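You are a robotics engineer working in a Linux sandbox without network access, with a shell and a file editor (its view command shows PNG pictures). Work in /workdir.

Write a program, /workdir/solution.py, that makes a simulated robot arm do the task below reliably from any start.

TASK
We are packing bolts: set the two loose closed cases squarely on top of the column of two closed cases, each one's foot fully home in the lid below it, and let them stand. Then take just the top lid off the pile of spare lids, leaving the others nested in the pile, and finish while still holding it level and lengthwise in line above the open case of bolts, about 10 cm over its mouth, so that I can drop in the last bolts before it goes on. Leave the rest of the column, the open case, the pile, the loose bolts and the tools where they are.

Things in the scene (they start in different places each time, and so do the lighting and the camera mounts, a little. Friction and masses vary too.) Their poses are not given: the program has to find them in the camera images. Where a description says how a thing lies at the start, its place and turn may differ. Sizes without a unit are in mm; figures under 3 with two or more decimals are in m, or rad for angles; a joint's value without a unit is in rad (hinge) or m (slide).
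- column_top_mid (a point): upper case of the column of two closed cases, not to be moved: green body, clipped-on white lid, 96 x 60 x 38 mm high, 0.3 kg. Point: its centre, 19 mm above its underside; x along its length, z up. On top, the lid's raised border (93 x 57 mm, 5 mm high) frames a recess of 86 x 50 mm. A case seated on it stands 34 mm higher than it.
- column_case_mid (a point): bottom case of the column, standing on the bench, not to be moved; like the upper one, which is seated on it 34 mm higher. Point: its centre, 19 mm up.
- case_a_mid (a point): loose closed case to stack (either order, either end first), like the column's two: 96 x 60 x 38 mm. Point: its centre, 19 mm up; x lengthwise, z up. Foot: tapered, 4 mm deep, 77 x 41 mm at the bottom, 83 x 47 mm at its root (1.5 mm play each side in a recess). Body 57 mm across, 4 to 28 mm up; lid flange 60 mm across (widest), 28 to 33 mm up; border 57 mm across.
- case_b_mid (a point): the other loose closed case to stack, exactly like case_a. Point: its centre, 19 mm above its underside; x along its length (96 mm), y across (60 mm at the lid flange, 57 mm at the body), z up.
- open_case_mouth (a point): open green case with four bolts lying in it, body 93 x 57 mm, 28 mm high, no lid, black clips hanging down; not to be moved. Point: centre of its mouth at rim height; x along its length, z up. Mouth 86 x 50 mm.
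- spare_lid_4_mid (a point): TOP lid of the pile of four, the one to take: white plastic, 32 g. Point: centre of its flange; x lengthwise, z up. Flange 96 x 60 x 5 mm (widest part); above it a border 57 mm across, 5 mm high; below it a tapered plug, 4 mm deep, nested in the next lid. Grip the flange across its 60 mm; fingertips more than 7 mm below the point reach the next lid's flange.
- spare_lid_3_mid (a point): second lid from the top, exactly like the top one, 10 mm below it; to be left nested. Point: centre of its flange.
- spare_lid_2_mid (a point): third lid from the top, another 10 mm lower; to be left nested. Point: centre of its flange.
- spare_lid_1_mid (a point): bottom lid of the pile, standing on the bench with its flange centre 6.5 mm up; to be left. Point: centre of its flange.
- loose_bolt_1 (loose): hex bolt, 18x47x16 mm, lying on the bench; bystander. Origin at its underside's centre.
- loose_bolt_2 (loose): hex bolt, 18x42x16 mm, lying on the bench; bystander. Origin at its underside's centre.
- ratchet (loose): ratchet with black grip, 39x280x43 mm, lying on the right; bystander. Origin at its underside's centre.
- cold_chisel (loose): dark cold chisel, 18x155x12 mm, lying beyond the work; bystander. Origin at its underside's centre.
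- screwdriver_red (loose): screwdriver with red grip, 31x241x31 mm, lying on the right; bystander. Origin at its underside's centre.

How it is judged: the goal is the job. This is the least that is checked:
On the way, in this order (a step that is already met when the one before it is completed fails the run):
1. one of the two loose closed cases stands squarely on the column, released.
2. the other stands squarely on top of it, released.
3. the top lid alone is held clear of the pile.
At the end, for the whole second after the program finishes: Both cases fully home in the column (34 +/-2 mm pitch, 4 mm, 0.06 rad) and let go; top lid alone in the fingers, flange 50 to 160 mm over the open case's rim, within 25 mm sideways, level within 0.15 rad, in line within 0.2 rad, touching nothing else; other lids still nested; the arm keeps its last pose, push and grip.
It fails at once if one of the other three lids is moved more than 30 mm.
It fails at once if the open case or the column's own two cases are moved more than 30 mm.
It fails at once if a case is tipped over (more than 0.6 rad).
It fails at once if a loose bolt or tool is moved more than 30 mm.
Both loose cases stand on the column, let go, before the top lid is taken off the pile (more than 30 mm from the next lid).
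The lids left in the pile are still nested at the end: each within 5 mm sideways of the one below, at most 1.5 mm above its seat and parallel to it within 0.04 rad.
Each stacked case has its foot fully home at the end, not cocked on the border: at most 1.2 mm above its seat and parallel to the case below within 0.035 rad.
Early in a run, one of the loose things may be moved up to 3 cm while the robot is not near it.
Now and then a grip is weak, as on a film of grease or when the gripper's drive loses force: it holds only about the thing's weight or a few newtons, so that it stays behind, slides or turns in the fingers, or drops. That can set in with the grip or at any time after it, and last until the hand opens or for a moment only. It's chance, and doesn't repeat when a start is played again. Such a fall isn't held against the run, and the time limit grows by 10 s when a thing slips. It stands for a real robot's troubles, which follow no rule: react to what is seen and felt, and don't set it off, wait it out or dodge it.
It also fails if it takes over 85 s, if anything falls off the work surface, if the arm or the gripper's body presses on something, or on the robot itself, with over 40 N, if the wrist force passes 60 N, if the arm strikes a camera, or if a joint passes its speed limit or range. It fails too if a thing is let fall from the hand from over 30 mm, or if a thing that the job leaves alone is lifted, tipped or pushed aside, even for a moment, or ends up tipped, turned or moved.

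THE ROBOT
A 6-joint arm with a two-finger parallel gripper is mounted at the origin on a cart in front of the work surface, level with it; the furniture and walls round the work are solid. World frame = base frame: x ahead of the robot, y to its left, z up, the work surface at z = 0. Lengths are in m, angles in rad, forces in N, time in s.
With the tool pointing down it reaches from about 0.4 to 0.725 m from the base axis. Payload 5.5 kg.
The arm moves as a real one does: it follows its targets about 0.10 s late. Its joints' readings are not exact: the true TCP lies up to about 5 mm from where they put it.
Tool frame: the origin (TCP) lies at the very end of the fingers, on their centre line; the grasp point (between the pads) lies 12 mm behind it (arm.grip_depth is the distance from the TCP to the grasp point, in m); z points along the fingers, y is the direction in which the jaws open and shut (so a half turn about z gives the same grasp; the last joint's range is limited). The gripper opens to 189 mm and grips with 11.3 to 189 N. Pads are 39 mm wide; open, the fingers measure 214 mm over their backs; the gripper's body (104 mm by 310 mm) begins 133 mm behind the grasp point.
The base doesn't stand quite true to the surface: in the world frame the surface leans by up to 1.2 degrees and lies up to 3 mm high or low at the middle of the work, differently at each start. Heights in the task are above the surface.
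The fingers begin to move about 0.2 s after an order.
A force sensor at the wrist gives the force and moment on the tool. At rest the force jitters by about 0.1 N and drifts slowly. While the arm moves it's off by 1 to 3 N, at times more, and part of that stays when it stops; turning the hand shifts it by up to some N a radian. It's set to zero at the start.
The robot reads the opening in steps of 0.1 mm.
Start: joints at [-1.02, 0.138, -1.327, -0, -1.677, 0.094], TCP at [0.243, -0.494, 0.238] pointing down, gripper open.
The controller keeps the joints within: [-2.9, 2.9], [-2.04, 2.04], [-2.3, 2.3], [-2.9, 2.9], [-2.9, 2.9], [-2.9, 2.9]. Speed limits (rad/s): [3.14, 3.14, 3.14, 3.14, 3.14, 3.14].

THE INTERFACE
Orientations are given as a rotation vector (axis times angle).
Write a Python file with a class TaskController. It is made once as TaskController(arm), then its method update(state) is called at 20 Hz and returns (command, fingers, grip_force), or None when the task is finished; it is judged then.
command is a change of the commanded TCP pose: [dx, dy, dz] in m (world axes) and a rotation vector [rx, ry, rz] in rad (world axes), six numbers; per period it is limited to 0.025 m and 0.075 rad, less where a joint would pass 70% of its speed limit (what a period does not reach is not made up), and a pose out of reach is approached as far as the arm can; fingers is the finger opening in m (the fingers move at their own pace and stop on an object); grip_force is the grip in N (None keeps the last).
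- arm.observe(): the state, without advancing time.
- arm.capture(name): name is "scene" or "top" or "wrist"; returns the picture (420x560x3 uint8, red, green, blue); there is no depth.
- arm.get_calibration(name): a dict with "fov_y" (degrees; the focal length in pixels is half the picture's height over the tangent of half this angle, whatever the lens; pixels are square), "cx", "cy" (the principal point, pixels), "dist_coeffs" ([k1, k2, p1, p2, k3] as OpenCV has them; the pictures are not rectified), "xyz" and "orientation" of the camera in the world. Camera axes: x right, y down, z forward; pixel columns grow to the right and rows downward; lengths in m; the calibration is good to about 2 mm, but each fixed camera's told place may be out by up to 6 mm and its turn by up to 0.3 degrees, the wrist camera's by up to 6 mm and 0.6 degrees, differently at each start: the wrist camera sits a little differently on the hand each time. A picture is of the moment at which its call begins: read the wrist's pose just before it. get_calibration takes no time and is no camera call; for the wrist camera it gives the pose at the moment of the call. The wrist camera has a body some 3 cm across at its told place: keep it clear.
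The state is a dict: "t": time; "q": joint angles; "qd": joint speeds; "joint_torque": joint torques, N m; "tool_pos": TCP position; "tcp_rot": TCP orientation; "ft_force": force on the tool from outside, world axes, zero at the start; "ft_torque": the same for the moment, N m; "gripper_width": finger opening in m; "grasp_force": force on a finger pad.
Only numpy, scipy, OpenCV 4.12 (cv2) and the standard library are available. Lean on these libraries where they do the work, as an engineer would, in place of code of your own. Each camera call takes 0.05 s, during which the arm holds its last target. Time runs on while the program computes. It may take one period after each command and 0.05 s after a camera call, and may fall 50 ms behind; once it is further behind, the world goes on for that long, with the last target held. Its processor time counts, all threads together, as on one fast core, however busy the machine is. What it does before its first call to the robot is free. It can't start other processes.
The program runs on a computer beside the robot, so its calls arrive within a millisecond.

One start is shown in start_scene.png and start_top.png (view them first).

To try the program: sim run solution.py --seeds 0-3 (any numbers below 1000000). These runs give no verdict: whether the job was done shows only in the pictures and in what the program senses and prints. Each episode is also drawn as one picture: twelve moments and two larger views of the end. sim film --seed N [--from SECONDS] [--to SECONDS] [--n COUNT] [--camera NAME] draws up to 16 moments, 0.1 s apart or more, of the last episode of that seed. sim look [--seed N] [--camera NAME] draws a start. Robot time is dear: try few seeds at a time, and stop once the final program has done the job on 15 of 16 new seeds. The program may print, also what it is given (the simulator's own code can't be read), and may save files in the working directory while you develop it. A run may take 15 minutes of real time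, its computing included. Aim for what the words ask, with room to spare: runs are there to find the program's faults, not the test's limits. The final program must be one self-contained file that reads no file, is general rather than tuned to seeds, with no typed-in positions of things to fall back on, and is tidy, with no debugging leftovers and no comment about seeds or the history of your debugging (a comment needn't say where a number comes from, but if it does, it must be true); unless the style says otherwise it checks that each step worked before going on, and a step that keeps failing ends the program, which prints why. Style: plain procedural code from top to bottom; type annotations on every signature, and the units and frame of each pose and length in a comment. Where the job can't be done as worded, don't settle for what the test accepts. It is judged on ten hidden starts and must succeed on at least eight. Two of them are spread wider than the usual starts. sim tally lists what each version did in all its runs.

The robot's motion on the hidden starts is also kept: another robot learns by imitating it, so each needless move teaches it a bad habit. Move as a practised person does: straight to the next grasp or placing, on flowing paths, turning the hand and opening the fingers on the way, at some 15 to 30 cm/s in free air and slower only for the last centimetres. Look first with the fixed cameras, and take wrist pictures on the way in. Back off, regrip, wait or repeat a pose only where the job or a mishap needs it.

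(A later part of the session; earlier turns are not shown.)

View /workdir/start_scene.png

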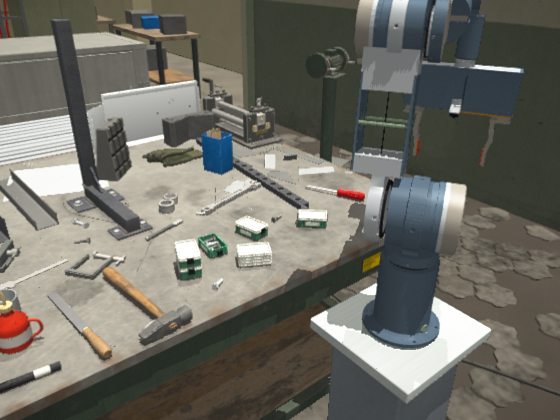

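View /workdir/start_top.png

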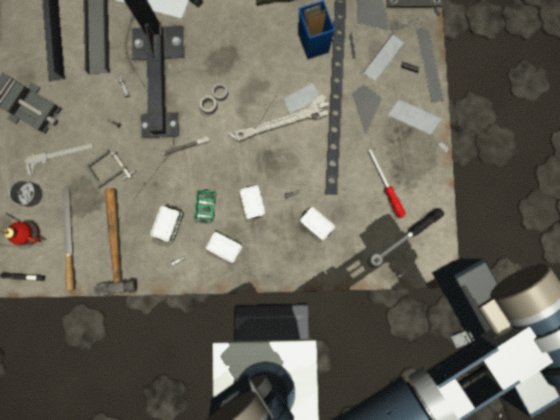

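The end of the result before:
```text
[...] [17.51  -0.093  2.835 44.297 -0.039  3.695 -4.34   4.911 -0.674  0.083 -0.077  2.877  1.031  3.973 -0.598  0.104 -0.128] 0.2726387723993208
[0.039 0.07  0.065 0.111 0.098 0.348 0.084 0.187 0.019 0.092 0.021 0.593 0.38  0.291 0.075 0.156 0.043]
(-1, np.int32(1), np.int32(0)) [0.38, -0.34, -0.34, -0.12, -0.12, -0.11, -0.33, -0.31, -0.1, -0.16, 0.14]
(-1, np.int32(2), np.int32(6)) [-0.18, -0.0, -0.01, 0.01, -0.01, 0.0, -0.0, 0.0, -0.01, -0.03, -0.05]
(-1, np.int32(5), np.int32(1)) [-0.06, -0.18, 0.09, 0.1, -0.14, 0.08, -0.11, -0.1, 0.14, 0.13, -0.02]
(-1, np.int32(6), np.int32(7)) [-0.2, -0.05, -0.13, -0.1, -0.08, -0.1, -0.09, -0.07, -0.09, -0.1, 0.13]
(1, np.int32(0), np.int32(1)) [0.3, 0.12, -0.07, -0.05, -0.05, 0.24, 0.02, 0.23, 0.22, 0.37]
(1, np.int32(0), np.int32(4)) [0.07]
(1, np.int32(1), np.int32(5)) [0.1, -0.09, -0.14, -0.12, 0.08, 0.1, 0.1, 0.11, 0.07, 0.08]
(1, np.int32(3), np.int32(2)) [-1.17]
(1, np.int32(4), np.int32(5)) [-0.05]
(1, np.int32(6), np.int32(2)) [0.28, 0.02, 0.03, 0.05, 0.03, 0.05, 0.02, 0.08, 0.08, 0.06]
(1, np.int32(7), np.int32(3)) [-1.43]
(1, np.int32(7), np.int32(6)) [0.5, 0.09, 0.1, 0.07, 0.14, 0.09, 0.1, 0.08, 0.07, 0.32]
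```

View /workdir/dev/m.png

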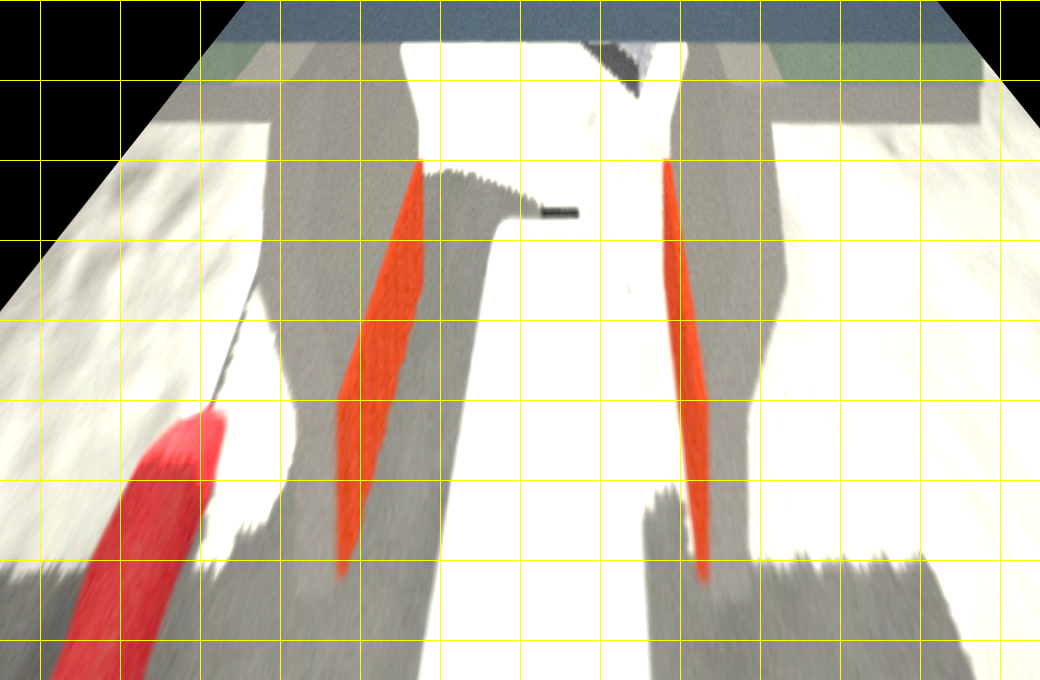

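```bash
cd /workdir; cat > dev/vis.py <<'E'
"""Stack two cases on the column, then hold the top spare lid over the open case.

Conventions: lengths in m, angles in rad, forces in N, times in s, picture places in px.
A pose is a 4x4 matrix that takes points from the named frame into its parent frame.
"World" is the base frame as the joint readings give it. A thing's frame has x along its
length and z up, and lies at the centre of its top lid's flange (open case: of its mouth).
A twist or a 6x6 covariance is (shift in m, turn in rad) in the axes of the parent frame.
"""
import itertools
from dataclasses import dataclass, field
from typing import Any, Callable, Generator, Optional

import cv2
import numpy as np
from scipy.spatial.transform import Rotation

cv2.setNumThreads(1)

# ---------------------------------------------------------------- sizes
PITCH = 0.034            # m, from one seated case to the next
LID_PITCH = 0.010        # m, from one nested lid to the next
CASE_FLANGE = 0.0305     # m, a closed case's flange centre over its underside
LID_FLANGE = 0.0065      # m, a lid's flange centre over its underside
LID_TOP = 0.0075         # m, top of the border over the flange centre
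OPEN_RIM = 0.028         # m, the open case's rim over the bench
# Rectangles round a thing as (half length, half width, height), m, in the thing's frame.
LID_RINGS = np.array([[0.048, 0.030, -0.0025], [0.048, 0.030, 0.0025], [0.0465, 0.0285, LID_TOP]])
LABEL_RINGS = np.array([[0.030, 0.013, 0.0027]])
OPEN_RINGS = np.array([[0.0465, 0.0285, 0.0], [0.0465, 0.0285, -0.024]])
# A red finger pad, m, tool frame: x limits, y limits outward from the jaw's face, z limits.
PAD_BOX = ((-0.0175, 0.0175), (-0.0001, 0.0028), (-0.0463, -0.0020))
BODY_ROW = 334           # px, the gripper's body fills the wrist picture below this row


@dataclass
class View:
    image: np.ndarray    # RGB picture, float
    pose: np.ndarray     # camera in the frame in which things are fitted (world or tool)
    matrix: np.ndarray   # camera matrix, px
    dist: np.ndarray     # lens distortion, as in OpenCV
    clear: np.ndarray    # 1 where the hand and its load don't block the view


@dataclass
class Thing:
    kind: str            # "case", "column", "pile", "lid" or "open"
    pose: np.ndarray     # in the world; in the tool frame while it is held
    cov: np.ndarray      # covariance of the pose
    level: float         # m, height of its frame over the bench
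    seen_from: Optional[np.ndarray] = None   # m, world: TCP at the last wrist sighting


# ---------------------------------------------------------------- geometry
def make_pose(position: np.ndarray, rotvec: np.ndarray) -> np.ndarray:
    """Pose from a position (m) and a rotation vector (rad), both in the parent frame."""
    pose = np.eye(4)
    pose[:3, :3] = cv2.Rodrigues(np.asarray(rotvec, float))[0]
    pose[:3, 3] = position
    return pose


def nudge(pose: np.ndarray, twist: np.ndarray) -> np.ndarray:
    """The pose shifted, and turned about its own origin, by a twist."""
    moved = make_pose(pose[:3, 3] + twist[:3], twist[3:])
    moved[:3, :3] = moved[:3, :3] @ pose[:3, :3]
    return moved


def twist_between(start: np.ndarray, end: np.ndarray) -> np.ndarray:
    """The twist that nudges one pose into another of the same parent frame."""
    turn = Rotation.from_matrix(end[:3, :3] @ start[:3, :3].T).as_rotvec()
    return np.r_[end[:3, 3] - start[:3, 3], turn]


def transform(pose: np.ndarray, points: np.ndarray) -> np.ndarray:
    """Points (m) taken from the pose's own frame into its parent frame."""
    return points @ pose[:3, :3].T + pose[:3, 3]


def heading(pose: np.ndarray) -> float:
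    """Direction of the pose's x axis about the parent's z axis, rad."""
    return float(np.arctan2(pose[1, 0], pose[0, 0]))


def wrap(angle: float, period: float = 2 * np.pi) -> float:
    """The angle (rad) brought within half a period of zero."""
    return (angle + period / 2) % period - period / 2


def spread(shift: tuple, turn: tuple) -> np.ndarray:
    """Covariance from three standard deviations of shift (m) and three of turn (rad)."""
    return np.diag(np.r_[shift, turn] ** 2)


def box(x: tuple, y: tuple, z: tuple) -> np.ndarray:
    """The corners of the box between the given limits (m, any frame)."""
    return np.array(list(itertools.product(x, y, z)), float)


def project(view: View, points: np.ndarray) -> tuple[np.ndarray, np.ndarray]:
    """Pixels of points (m, the view's parent frame) and their derivatives (px/m, that frame)."""
    local = (points - view.pose[:3, 3]) @ view.pose[:3, :3]
    local[:, 2] = np.maximum(local[:, 2], 0.02)
    pixels, jacobian = cv2.projectPoints(local, np.zeros(3), np.zeros(3), view.matrix, view.dist)
    return pixels[:, 0], jacobian[:, 3:6].reshape(-1, 2, 3) @ view.pose[:3, :3].T


def paint_hull(canvas: np.ndarray, view: View, points: np.ndarray, value: float) -> None:
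    """Fill the picture of the convex hull of points (m, the view's parent frame)."""
    hull = cv2.convexHull(np.round(project(view, points)[0] * 16).astype(np.int32))
    cv2.fillConvexPoly(canvas, hull, value, shift=4)


def sample(image: np.ndarray, pixels: np.ndarray) -> np.ndarray:
    """The picture's values at a two-dimensional array of places (px); zero outside it."""
    return cv2.remap(image, pixels.astype(np.float32), None, cv2.INTER_LINEAR)


# ---------------------------------------------------------------- outline fitting
def tone(rgb: np.ndarray, colour: str) -> np.ndarray:
    """How much of the named colour each RGB value holds; always positive."""
    red, green, blue = rgb[..., 0], rgb[..., 1], rgb[..., 2]
    if colour == "white":
        return np.minimum(red, blue) + 10
    if colour == "green":
        return np.maximum(green - (red + blue) / 2, 0) + 15
    if colour == "red":
        return np.maximum(red - green, 0) + 30
    return np.maximum(10 + 150 * (green - blue) / (green + 10), 0) + 10   # the cream label


def rim_points(rings: np.ndarray, eye: np.ndarray, corner: float) -> tuple[np.ndarray, ...]:
    """Silhouette of stacked rectangles seen from `eye`, short of the corners by `corner`.

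    Returns points (m), outward directions, and the tangent of the angle at which each
    point's side faces the eye (negative: it faces away), all in the thing's frame.
    """
    points, outward, facing = [], [], []
    for axis, sign in itertools.product((0, 1), (-1, 1)):
        slopes = (sign * eye[axis] - rings[:, axis]) / (eye[2] - rings[:, 2])
        ring = rings[np.argmin(slopes)]
        reach = ring[1 - axis] - corner
        side = np.zeros((int(2 * reach / 0.002), 3))
        side[:, axis], side[:, 2] = sign * ring[axis], ring[2]
        side[:, 1 - axis] = np.linspace(-reach, reach, len(side))
        points.append(side)
        outward.append(np.tile(sign * np.eye(3)[axis], (len(side), 1)))
        facing.append(np.full(len(side), slopes.min()))
    return np.vstack(points), np.vstack(outward), np.concatenate(facing)


def thing_outline(kind: str, view: View, pose: np.ndarray) -> list[tuple]:
    """The edges a thing at `pose` shows, as (colour inside, points, directions along them).

    Points are in m in the thing's frame; the inside lies to the left, seen from above.
    """
    eye = transform(np.linalg.inv(pose), view.pose[:3, 3])
    points, outward, facing = rim_points(OPEN_RINGS if kind == "open" else LID_RINGS, eye, 0.008)
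    keep = np.ones(len(points), bool)
    if kind in ("case", "column", "open"):     # the black clips cover the middle of each end
        keep &= (np.abs(points[:, 1]) > 0.012) | ((facing < -0.3) & (kind != "open"))
    if kind == "column":                       # at a grazing angle the next lid joins the edge
        keep &= (facing < -0.02) | (facing > 0.17)
    if kind == "pile":                         # the near sides are white all the way down
        keep &= facing < -0.02
    parts = [("green" if kind == "open" else "white", points[keep], outward[keep])]
    if kind != "open":
        parts.append(("cream", *rim_points(LABEL_RINGS, eye, 0.004)[:2]))
    return [(colour, at, np.cross([0, 0, 1], out)) for colour, at, out in parts if len(at)]


def pad_outline(view: View, pose: np.ndarray, width: float) -> list[tuple]:
    """Like thing_outline for the two pads, `width` (m) apart, in the tool frame."""
    points, along = [], []
    for sign in (-1, 1):
        corners = box(PAD_BOX[0], tuple(sign * (width / 2 + y) for y in PAD_BOX[1]), PAD_BOX[2])
        pixels = project(view, transform(pose, corners))[0].astype(np.float32)
        hull = corners[cv2.convexHull(pixels, clockwise=True, returnPoints=False)[:, 0]]
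        for start, end in zip(hull, np.roll(hull, -1, axis=0)):
            if np.linalg.norm(end - start) > 0.02:
                points.append(np.linspace(start, end, 26)[3:-3])
                along.append(np.tile(end - start, (20, 1)))
    return [("red", np.vstack(points), np.vstack(along))]


def place_edges(view: View, pose: np.ndarray, points: np.ndarray,
                along: np.ndarray) -> tuple[np.ndarray, ...]:
    """Pixels, outward unit normals and derivatives (px/m) of edge points of a body at `pose`."""
    pixels, jacobian = project(view, transform(pose, points))
    tangent = np.einsum("nij,nj->ni", jacobian, along @ pose[:3, :3].T)
    normal = tangent[:, ::-1] * [-1, 1] / np.linalg.norm(tangent, axis=1, keepdims=True)
    return pixels, normal, jacobian


def find_edges(view: View, colour: str, pixels: np.ndarray, normal: np.ndarray,
               reach: float) -> tuple[np.ndarray, ...]:
    """Look up to `reach` (px) along each normal for the place where the colour ends.

    Returns the offsets (px), where an edge was found, and where the view was clear.
    """
    steps = np.arange(-reach - 2.5, reach + 2.6, 0.5)
    places = pixels[:, None] + steps[None, :, None] * normal[:, None]
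    profile = tone(sample(view.image, places), colour)
    clear = sample(view.clear, places[:, 3:-3]).min(axis=1) > 0
    contrast = np.log(profile[:, 3:-7] / profile[:, 7:-3])
    peak = np.argmax(contrast * (1 - 0.4 * (steps[5:-5] / reach) ** 2), axis=1)
    rows, window = np.arange(len(peak))[:, None], peak[:, None] + np.arange(1, 9)
    fall = np.maximum(profile[rows, window] - profile[rows, window + 1], 0) ** 2 + 1e-9
    offset = (fall * (steps[window] + 0.25)).sum(axis=1) / fall.sum(axis=1)
    return offset, clear & (contrast[rows[:, 0], peak] > 0.18), clear


def fit_outline(view: View, outline: Callable[[np.ndarray], list[tuple]], start: np.ndarray,
                prior: np.ndarray, cov: np.ndarray, reaches: tuple) -> tuple:
    """Weigh a body's edges in the picture against a prior pose and its covariance.

    Poses are in the view's parent frame; `reaches` are the shrinking search widths, px.
    Returns the pose, its covariance, and the counts of edge points matched and in view.
    """
    pose, prior_info = start, np.linalg.inv(cov)
    for reach in reaches:
        rows, offsets, in_view = [np.zeros((0, 6))], [np.zeros(0)], 0
        for colour, points, along in outline(pose):
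            pixels, normal, jacobian = place_edges(view, pose, points, along)
            offset, found, clear = find_edges(view, colour, pixels, normal, reach)
            shift = np.einsum("ni,nij->nj", normal, jacobian)
            rows.append(np.c_[shift, np.cross(points @ pose[:3, :3].T, shift)][found])
            offsets.append(offset[found])
            in_view += int(clear.sum()) if colour != "cream" else int(found.sum())
        rows, offsets = np.vstack(rows), np.concatenate(offsets)
        pull, twist = prior_info @ twist_between(pose, prior), np.zeros(6)
        for scale in np.linspace(reach / 2, reach / 5, 4):
            weight = 1 / (1 + ((offsets - rows @ twist) / scale) ** 2) ** 2
            info = prior_info + rows.T @ (rows * weight[:, None])
            twist = np.linalg.solve(info, pull + rows.T @ (weight * offsets))
        pose = nudge(pose, twist)
    matched = int((np.abs(offsets - rows @ twist) < 0.7).sum())
    return pose, np.linalg.inv(info), matched, in_view


def search_outline(view: View, thing: Thing, shift: float, turn: float) -> np.ndarray:
    """The pose within `shift` (m, sideways) and `turn` (rad) of the thing's that best fits."""
    colour, points, along = thing_outline(thing.kind, view, thing.pose)[0]
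    points, along = points[::2], along[::2]
    level = cv2.GaussianBlur(np.log(tone(view.image, colour)), (0, 0), 0.8)
    level[view.clear == 0] = np.nan
    span = np.arange(-shift, shift + 1e-6, 0.002)
    shifts = np.array(list(itertools.product(span, span)))
    best_score, best_pose = -np.inf, thing.pose
    for angle in np.linspace(-turn, turn, 2 * round(turn / 0.06) + 1):
        pose = nudge(thing.pose, np.array([0, 0, 0, 0, 0, angle]))
        pixels, normal, jacobian = place_edges(view, pose, points, along)
        places = pixels[:, None] + shifts @ jacobian[:, :, :2].transpose(0, 2, 1)
        step = sample(level, places - 2 * normal[:, None]) - sample(level, places + 2 * normal[:, None])
        score = np.nan_to_num(np.clip(step, -0.1, 0.4), nan=0.05).sum(axis=0)
        score -= 20 * np.linalg.norm(shifts, axis=1) + 2 * abs(angle)
        if score.max() > best_score:
            best_score = score.max()
            best_pose = nudge(pose, np.r_[shifts[score.argmax()], 0, 0, 0, 0])
    return best_pose


def make_view(image: np.ndarray, calibration: dict) -> View:
    """A world-frame view from a picture and its camera's told calibration."""
    focal = image.shape[0] / 2 / np.tan(np.radians(calibration["fov_y"]) / 2)
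    matrix = np.array([[focal, 0, calibration["cx"]], [0, focal, calibration["cy"]], [0, 0, 1]])
    return View(image.astype(np.float32), make_pose(calibration["xyz"], calibration["orientation"]),
                matrix, np.asarray(calibration["dist_coeffs"], float),
                np.ones(image.shape[:2], np.uint8))


def mask_hand(view: View, width: float) -> None:
    """Mark what the hand, `width` (m) open, hides in a wrist view given in the tool frame."""
    view.clear[BODY_ROW:] = 0
    for sign in (-1, 1):
        for inner, outer, z in ((-0.001, 0.015, (-0.05, 0.001)), (-0.001, 0.025, (-0.125, -0.05))):
            y = (sign * (width / 2 + inner), sign * (width / 2 + outer))
            paint_hull(view.clear, view, box((-0.021, 0.021), y, z), 0)
        y = (sign * width / 2, sign * 0.16)
        paint_hull(view.clear, view, box((-0.022, 0.022), y, (-0.15, -0.117)), 0)
E
cat > dev/t2.py <<'E'
import sys; sys.path.insert(0,'dev')
from vis import *
import pickle,time,glob
np.set_printoptions(precision=2,suppress=True,linewidth=200)
log,pics=pickle.load(open('dev/probe2.pkl','rb'))
W=[p for p in pics if p[1]=='wrist']
def toolview(i,mount=None):
    _,_,st,c,im=W[i]; v=make_view(im,c); T=make_pose(st['tool_pos'],st['tcp_rot']); v.pose=np.linalg.inv(T)@v.pose if mount is None else mount; return v,T,st['gripper_width']
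def show(p): return np.r_[p[:3,3]*1e3, np.degrees([p[0,2],p[1,2],heading(p)])]
v,T,w=toolview(0); m0=v.pose.copy()
# pad fit: hand pose relative to told camera; prior about camera origin
def prior():
    C=spread((.0035,)*3,(.006,)*3); A=np.eye(6); A[:3,3:]=np.cross(np.eye(3),-m0[:3,3]).T; return A@C@A.T
H=np.eye(4);C=prior()
for i in (0,1,4,6,9,20,22):
    v,T,w=toolview(i); t=time.time()
    p,c,m,n=fit_outline(v,lambda p:pad_outline(v,p,w),np.eye(4),np.eye(4),prior(),(12,8,4,2,2)); print(i,twist_between(m0,np.linalg.inv(p)@m0)*[1e3,1e3,1e3,57,57,57],p[:3,3]*1e3,m,n,np.sqrt(np.diag(c))*[1e3,1e3,1e3,57,57,57],time.time()-t)
    if i in(0,1): H,C,m,n=fit_outline(v,lambda p:pad_outline(v,p,w),H,H,C,(12,8,4,2,2))
mount=np.linalg.inv(H)@m0
ims=[]
def draw(v,kind,p):
    im=cv2.resize(v.image[...,::-1]*(0.6+0.4*v.clear[...,None]),None,fx=3,fy=3,interpolation=cv2.INTER_CUBIC).clip(0,255).astype('uint8')
    for col,pt,al in thing_outline(kind,v,p):
        px,nm,_=place_edges(v,p,pt,al); o,f,c=find_edges(v,col,px,nm,2)
        for a,b,ff in zip(px,px+o[:,None]*nm,f):
            cv2.circle(im,tuple(np.round(a*3+1).astype(int)),1,(255,0,0),-1)
            if ff: cv2.circle(im,tuple(np.round(b*3+1).astype(int)),1,(0,0,255),-1)
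        if len(px): cen=px.mean(0)
        if verbose:
            for d in np.unique(al,axis=0):
                k=(al==d).all(1)&f
                if k.sum(): print('     ',col,np.cross(d,[0,0,1]),k.sum(),'%.2f'%np.median(o[k]),end='')
            print()
    ims.append(cv2.getRectSubPix(im,(440,480),tuple(cen*3+1)))
verbose=1
for kind,x,ids in (('case',(0.5715,-0.3457,.0305,.881),(1,2,3,4,5,6,8,9)),('pile',(0.4598,0.3033,.0365,1.374),(21,22)),('case',(0.5764,0.3032,.0305,2.72),(21,22))):
  for i in ids:
    v,T,w=toolview(i,mount); mask_hand(v,w); v.pose=T@mount
    th=Thing(kind,make_pose(x[:3],[0,0,x[3]]),spread((.01,.01,.005),(.01,.01,.1)),0)
    t=time.time(); s=search_outline(v,th,.04,.24); t1=time.time()
    p,c,m,n=fit_outline(v,lambda p:thing_outline(kind,v,p),s,th.pose,th.cov,(4,3,2,2)); print(i,show(s),show(p),m,n,np.sqrt(np.diag(c))*[1e3,1e3,1e3,57,57,57],'%.3f %.3f'%(t1-t,time.time()-t1), 'tcp',T[:3,3]*1e3); draw(v,kind,p)
for i in (10,11,13,16,17,18):
    v,T,w=toolview(i,mount); v.clear[BODY_ROW:]=0
    p0=make_pose([0,0,-.016],[np.pi,0,0])
    p,c,m,n=fit_outline(v,lambda p:thing_outline('case',v,p),p0,p0,spread((.005,.0005,.005),(.005,.05,.005)),(8,4,3,2,2)); print(i,show(p),m,n,np.sqrt(np.diag(c))*[1e3,1e3,1e3,57,57,57]); draw(v,'case',p)
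while len(ims)%5: ims.append(ims[0]*0)
cv2.imwrite('dev/m.png',np.vstack([np.hstack(ims[i:i+5]) for i in range(0,len(ims),5)]))
E
python3 dev/t2.py
```

View /workdir/dev/m.png

```text
0 [ 3.27 -2.76  3.05 -0.37  0.15  0.15] [-3.95  1.44 -3.42] 155 160 [0.2  0.11 0.22 0.22 0.28 0.13] 0.006927013397216797
1 [ 3.27 -3.17  3.03 -0.35  0.16 -0.11] [-3.93  1.52 -3.42] 153 160 [0.25 0.11 0.39 0.19 0.3  0.21] 0.005583763122558594
4 [ 3.19 -2.96  3.   -0.31  0.17 -0.06] [-3.9   1.56 -3.38] 157 160 [0.26 0.1  0.37 0.19 0.3  0.21] 0.005526304244995117
6 [ 3.28 -2.89  3.01 -0.3   0.16 -0.04] [-3.95  1.57 -3.37] 159 160 [0.24 0.1  0.37 0.18 0.3  0.2 ] 0.005203723907470703
9 [ 3.23 -3.05  2.92 -0.36  0.17 -0.01] [-3.93  1.52 -3.31] 159 160 [0.24 0.11 0.38 0.19 0.3  0.21] 0.005381107330322266
20 [ 3.3  -3.16  2.95 -0.36  0.15 -0.08] [-3.93  1.49 -3.32] 155 160 [0.25 0.11 0.39 0.19 0.3  0.21] 0.005440950393676758
22 [ 3.43 -3.16  2.88 -0.34  0.15 -0.12] [-4.04  1.5  -3.25] 159 160 [0.24 0.11 0.39 0.19 0.3  0.21] 0.0055446624755859375
1 [ 563.5  -349.7    30.5     0.      0.     50.48] [ 565.57 -347.12   26.08    0.12    0.13   50.6 ] 60 60 [1.86 1.34 3.06 0.55 0.54 0.48] 0.036 0.006 tcp [ 354.2  -445.81  204.11]
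      white [-1.  0.  0.] 8 -0.19      white [1. 0. 0.] 12 -0.11      white [ 0. -1.  0.] 40 -0.00

2 [ 565.5  -349.7    30.5     0.      0.     50.48] [ 565.03 -348.31   28.15    0.03    0.04   51.  ] 52 52 [0.98 1.14 2.71 0.56 0.56 0.48] 0.034 0.006 tcp [ 460.79 -393.45  159.73]
      white [ 0.  1. -0.] 40 0.01      white [-1.  0.  0.] 5 -0.06      white [1. 0. 0.] 7 -0.03

3 [ 565.5  -349.7    30.5     0.      0.     50.48] [ 565.64 -348.15   26.86    0.04   -0.     51.08] 125 151 [0.4  0.36 1.22 0.53 0.55 0.34] 0.033 0.006 tcp [ 533.85 -360.73  133.55]
      white [ 0.  1. -0.] 32 0.04      white [-1.  0.  0.] 10 -0.04      white [1. 0. 0.] 20 -0.04      white [ 0. -1.  0.] 30 -0.03
      cream [ 0.  1. -0.] 16 0.03      cream [-1.  0.  0.] 1 0.90      cream [1. 0. 0.] 8 -0.34      cream [ 0. -1.  0.] 16 0.24
4 [ 563.5  -349.7    30.5     0.      0.     50.48] [ 565.76 -348.18   27.12    0.01    0.01   51.02] 127 161 [0.29 0.28 1.12 0.55 0.56 0.28] 0.033 0.006 tcp [ 571.13 -345.53  120.62]
      white [ 0.  1. -0.] 36 0.03      white [-1.  0.  0.] 10 -0.13      white [1. 0. 0.] 8 -0.14      white [ 0. -1.  0.] 40 0.01
      cream [ 0.  1. -0.] 18 -0.10      cream [-1.  0.  0.] 9 0.88      cream [1. 0. 0.] 7 1.07      cream [ 0. -1.  0.] 17 0.02
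5 [ 565.5  -349.7    30.5     0.      0.     50.48] [ 565.73 -348.18   27.23    0.04    0.05   51.03] 114 149 [0.3  0.29 1.1  0.55 0.56 0.28] 0.035 0.006 tcp [ 574.88 -347.11  107.6 ]
      white [ 0.  1. -0.] 33 0.05      white [-1.  0.  0.] 10 -0.20      white [1. 0. 0.] 9 -0.34      white [ 0. -1.  0.] 40 0.01
      cream [ 0.  1. -0.] 13 -0.07      cream [-1.  0.  0.] 8 1.05      cream [1. 0. 0.] 7 1.24      cream [ 0. -1.  0.] 13 0.13
6 [ 565.5  -349.7    30.5     0.      0.     50.48] [ 566.01 -348.03   26.47    0.1     0.06   50.89] 114 151 [0.26 0.23 0.77 0.52 0.54 0.25] 0.034 0.006 tcp [ 571.57 -345.92   55.42]
      white [ 0.  1. -0.] 26 0.07      white [-1.  0.  0.] 10 -0.10      white [1. 0. 0.] 14 -0.09      white [ 0. -1.  0.] 40 -0.00
      cream [ 0.  1. -0.] 15 -0.03      cream [-1.  0.  0.] 7 1.09      cream [1. 0. 0.] 7 1.59      cream [ 0. -1.  0.] 12 0.26
8 [ 565.5  -349.7    30.5     0.      0.     50.48] [ 566.47 -348.26   26.73    0.05    0.01   50.84] 55 61 [0.28 0.3  0.85 0.53 0.54 0.56] 0.035 0.006 tcp [ 572.06 -346.19   34.2 ]
      white [ 0.  1. -0.] 20 0.04      white [-1.  0.  0.] 10 -0.07      white [1. 0. 0.] 7 -0.10      white [ 0. -1.  0.] 13 -0.02
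      cream [ 0.  1. -0.] 2 -0.40      cream [-1.  0.  0.] 2 0.96      cream [1. 0. 0.] 3 1.72      cream [ 0. -1.  0.] 2 0.36
9 [ 565.5  -349.7    30.5     0.      0.     50.48] [ 566.18 -347.93   26.47    0.07   -0.08   50.92] 123 153 [0.2  0.19 0.57 0.49 0.52 0.2 ] 0.033 0.006 tcp [ 571.67 -345.96   14.68]
      white [ 0.  1. -0.] 30 -0.01      white [-1.  0.  0.] 10 -0.01      white [1. 0. 0.] 14 0.02      white [ 0. -1.  0.] 40 -0.06
      cream [ 0.  1. -0.] 15 -0.06      cream [-1.  0.  0.] 4 1.38      cream [1. 0. 0.] 6 1.99      cream [ 0. -1.  0.] 18 0.42
21 [453.8  293.3   36.5    0.     0.    78.72] [454.53 294.51  39.49   0.07   0.06  78.67] 114 130 [0.25 0.64 1.21 0.56 0.55 0.29] 0.030 0.006 tcp [459.87 303.24 100.81]
      white [ 0.  1. -0.] 40 0.02      white [-1.  0.  0.] 20 0.02      white [ 0. -1.  0.] 40 -0.04
      cream [ 0.  1. -0.] 13 0.13      cream [-1.  0.  0.] 8 1.59      cream [ 0. -1.  0.] 9 0.25
22 [453.8  293.3   36.5    0.     0.    78.72] [454.78 295.22  40.52   0.05   0.07  78.54] 119 134 [0.2  0.55 0.84 0.55 0.54 0.24] 0.031 0.006 tcp [459.75 303.13  55.3 ]
      white [ 0.  1. -0.] 40 -0.01      white [-1.  0.  0.] 20 0.05      white [ 0. -1.  0.] 40 0.02
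      cream [ 0.  1. -0.] 12 0.25      cream [-1.  0.  0.] 6 1.72      cream [1. 0. 0.] 1 0.92      cream [ 0. -1.  0.] 13 -0.00
21 [582.4  309.2   30.5    0.     0.   155.84] [580.84 309.52  31.92  -0.08   0.01 155.3 ] 110 111 [0.33 0.26 0.88 0.54 0.51 0.26] 0.033 0.006 tcp [459.87 303.24 100.81]
      white [ 0.  1. -0.] 40 -0.01      white [-1.  0.  0.] 20 0.02      white [1. 0. 0.] 10 0.03      white [ 0. -1.  0.] 40 -0.00
      cream [ 0.  1. -0.] 1 0.99
22 [582.4  309.2   30.5    0.     0.   155.84] [580.83 309.59  32.31   0.11   0.03 155.33] 113 118 [0.29 0.23 0.7  0.52 0.47 0.23] 0.033 0.006 tcp [459.75 303.13  55.3 ]
      white [ 0.  1. -0.] 40 0.08      white [-1.  0.  0.] 20 -0.03      white [1. 0. 0.] 10 -0.08      white [ 0. -1.  0.] 40 0.02
      cream [ 0.  1. -0.] 2 1.20      cream [ 0. -1.  0.] 6 0.18
10 [  5.47   0.07 -11.31   0.37  -0.02   0.31] 129 146 [0.27 0.11 0.68 0.28 0.83 0.19]
      white [ 0.  1. -0.] 40 -0.04      white [-1.  0.  0.] 16 -0.07      white [1. 0. 0.] 10 -0.07      white [ 0. -1.  0.] 40 0.24
      cream [ 0.  1. -0.] 14 0.42      cream [-1.  0.  0.] 4 2.07      cream [1. 0. 0.] 3 1.29      cream [ 0. -1.  0.] 16 -0.17
11 [  5.36   0.01 -11.14   1.03  -0.03   0.19] 107 151 [0.28 0.12 0.75 0.28 1.13 0.22]
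      white [ 0.  1. -0.] 34 -0.09      white [-1.  0.  0.] 11 -0.18      white [1. 0. 0.] 10 -0.03      white [ 0. -1.  0.] 33 0.07
      cream [ 0.  1. -0.] 19 0.42      cream [-1.  0.  0.] 6 1.72      cream [1. 0. 0.] 3 1.26      cream [ 0. -1.  0.] 12 -0.12
13 [  5.37   0.09 -12.22   2.36  -0.03   0.18] 103 148 [0.29 0.13 0.88 0.28 1.62 0.22]
      white [ 0.  1. -0.] 34 -0.15      white [-1.  0.  0.] 8 -1.52      white [1. 0. 0.] 10 0.06      white [ 0. -1.  0.] 39 0.17
      cream [ 0.  1. -0.] 16 0.28      cream [-1.  0.  0.] 7 0.90      cream [1. 0. 0.] 2 0.93      cream [ 0. -1.  0.] 11 -0.09
16 [  5.23   0.02 -12.08   3.34  -0.02   0.1 ] 98 152 [0.32 0.13 0.83 0.28 1.43 0.23]
      white [ 0.  1. -0.] 33 -0.17      white [-1.  0.  0.] 8 -1.95      white [1. 0. 0.] 10 0.18      white [ 0. -1.  0.] 28 -0.06
      cream [ 0.  1. -0.] 17 0.23      cream [-1.  0.  0.] 9 0.59      cream [1. 0. 0.] 3 1.33      cream [ 0. -1.  0.] 13 -0.06
17 [  5.28   0.03 -12.     3.05  -0.03   0.08] 100 154 [0.3  0.13 0.8  0.28 1.37 0.23]
      white [ 0.  1. -0.] 34 -0.11      white [-1.  0.  0.] 8 -1.72      white [1. 0. 0.] 10 0.15      white [ 0. -1.  0.] 28 -0.02
      cream [ 0.  1. -0.] 18 0.33      cream [-1.  0.  0.] 9 0.59      cream [1. 0. 0.] 3 1.05      cream [ 0. -1.  0.] 13 0.00
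18 [  5.27   0.02 -12.25   3.53  -0.03   0.11] 94 150 [0.31 0.13 0.82 0.28 1.4  0.23]
      white [ 0.  1. -0.] 34 -0.17      white [-1.  0.  0.] 8 -1.93      white [1. 0. 0.] 10 0.16      white [ 0. -1.  0.] 28 -0.05
      cream [ 0.  1. -0.] 16 0.26      cream [-1.  0.  0.] 9 0.46      cream [1. 0. 0.] 3 1.12      cream [ 0. -1.  0.] 12 0.09
```

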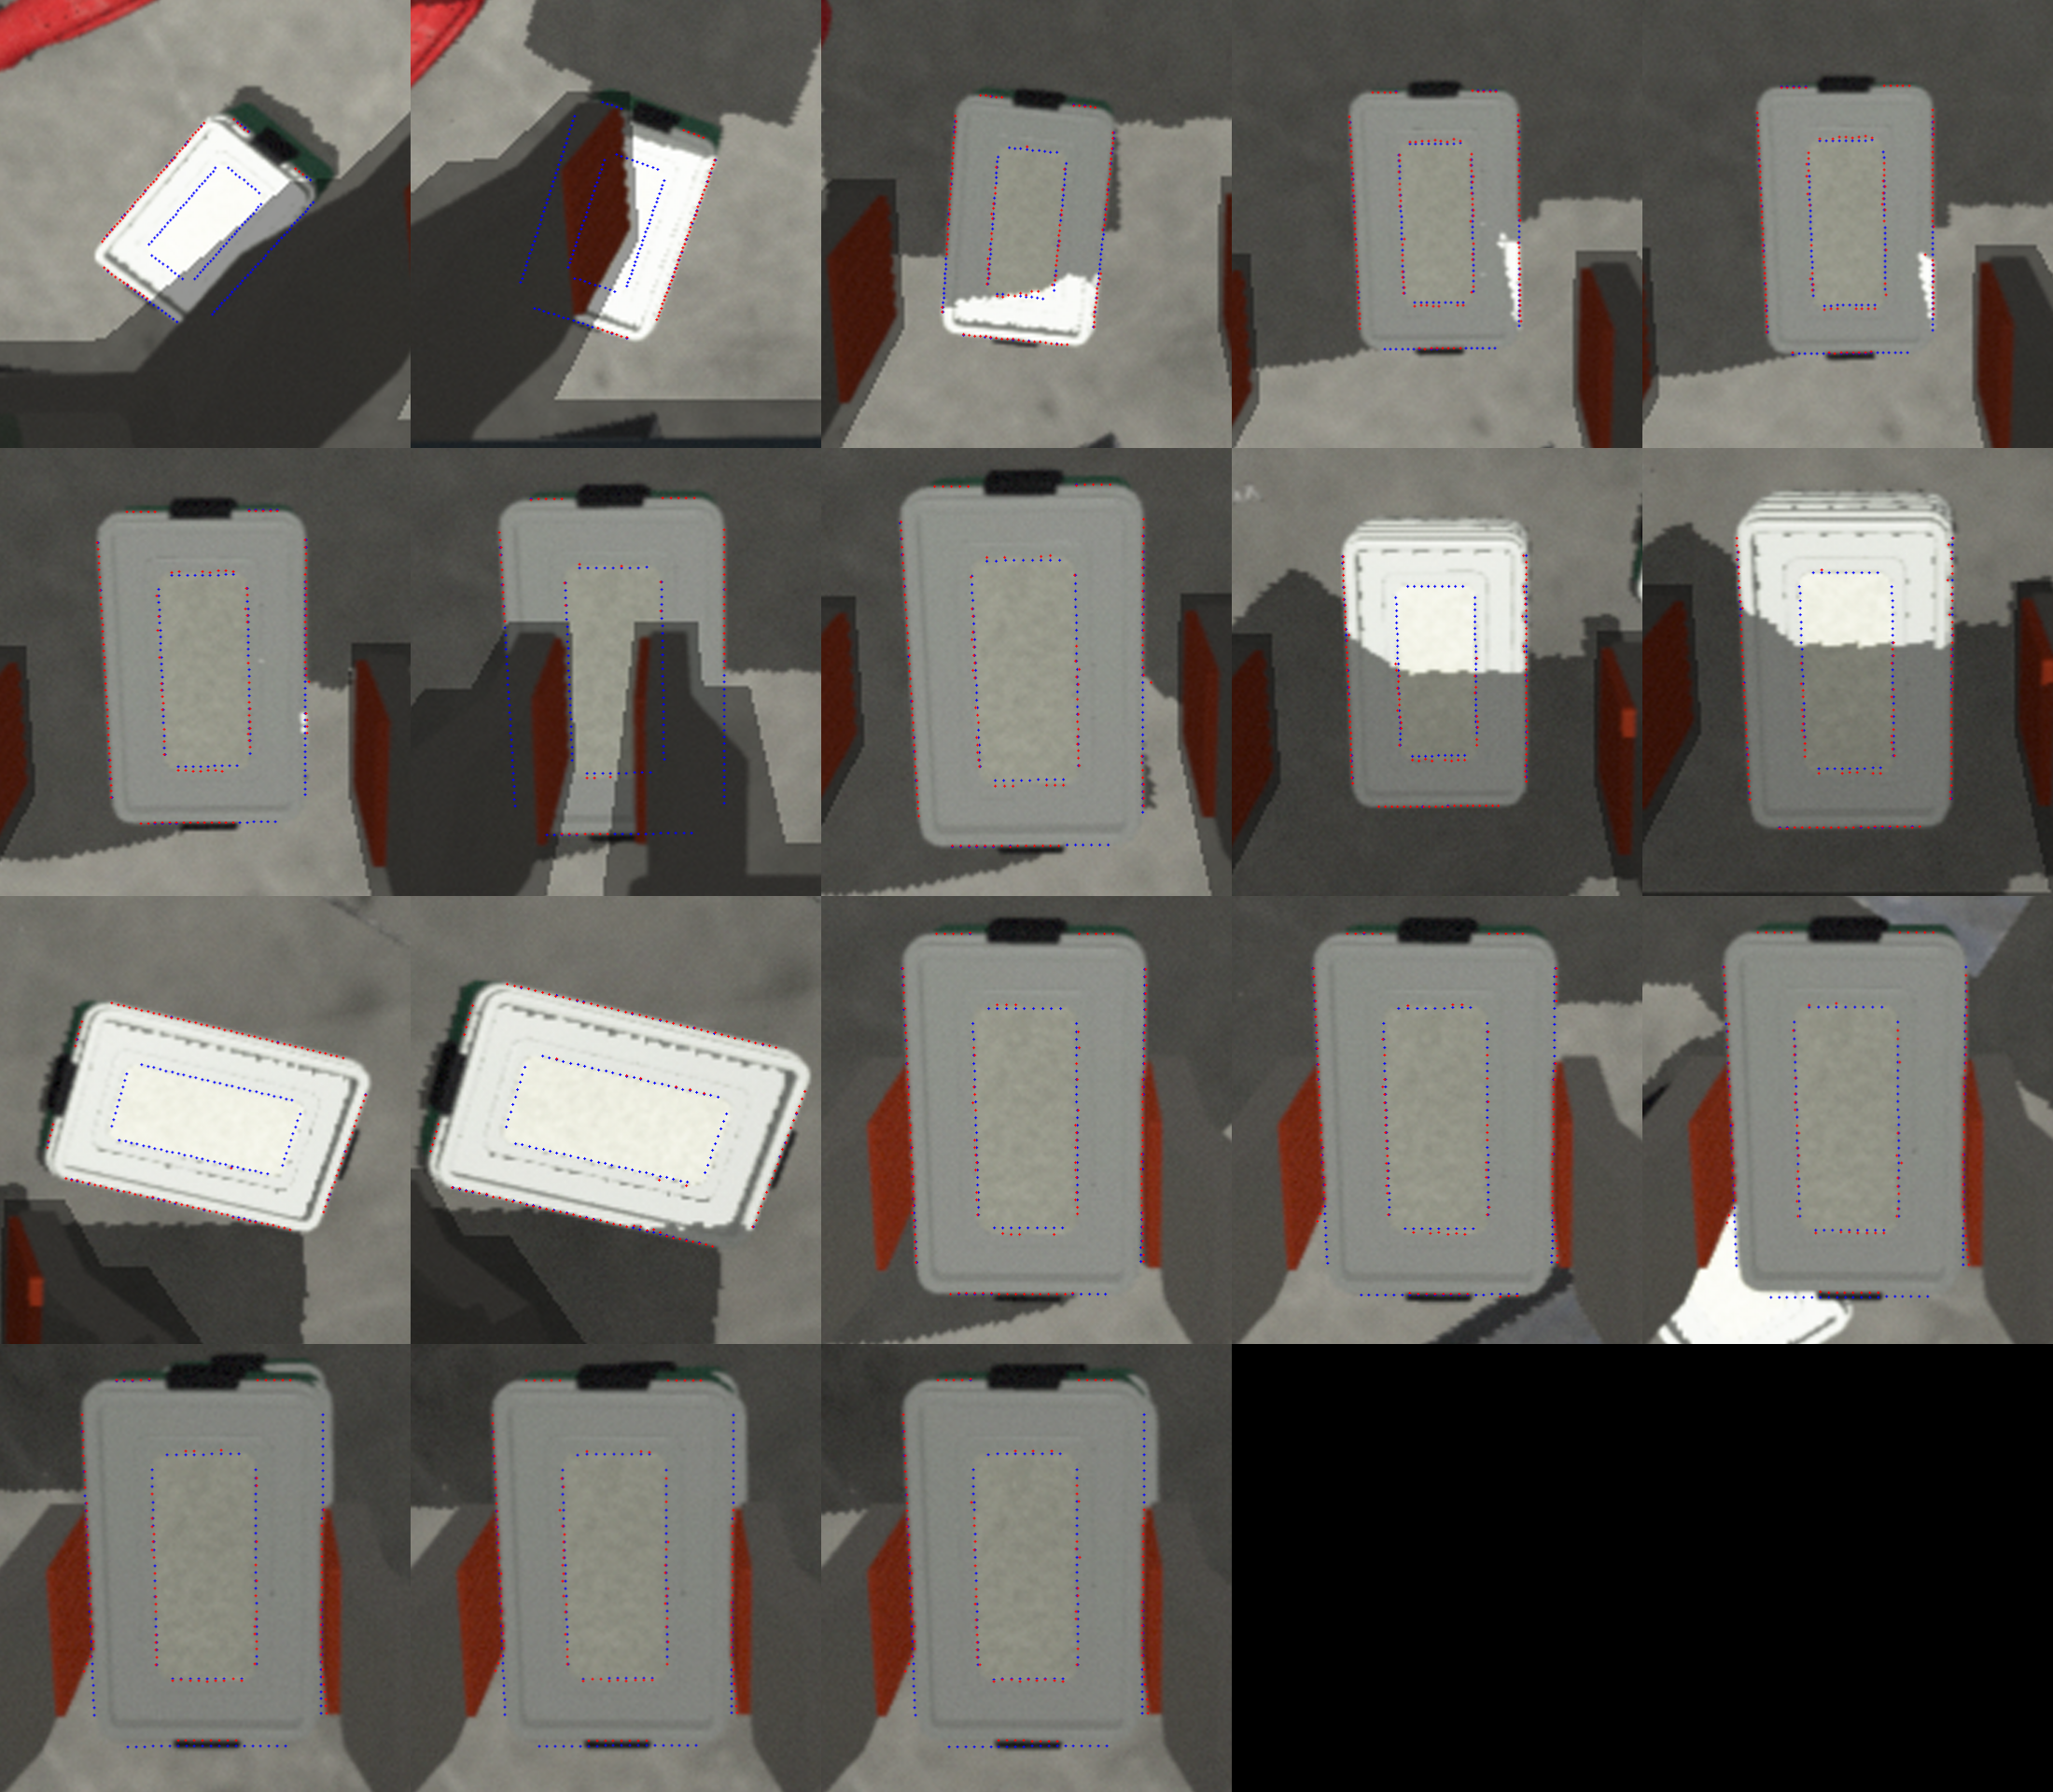

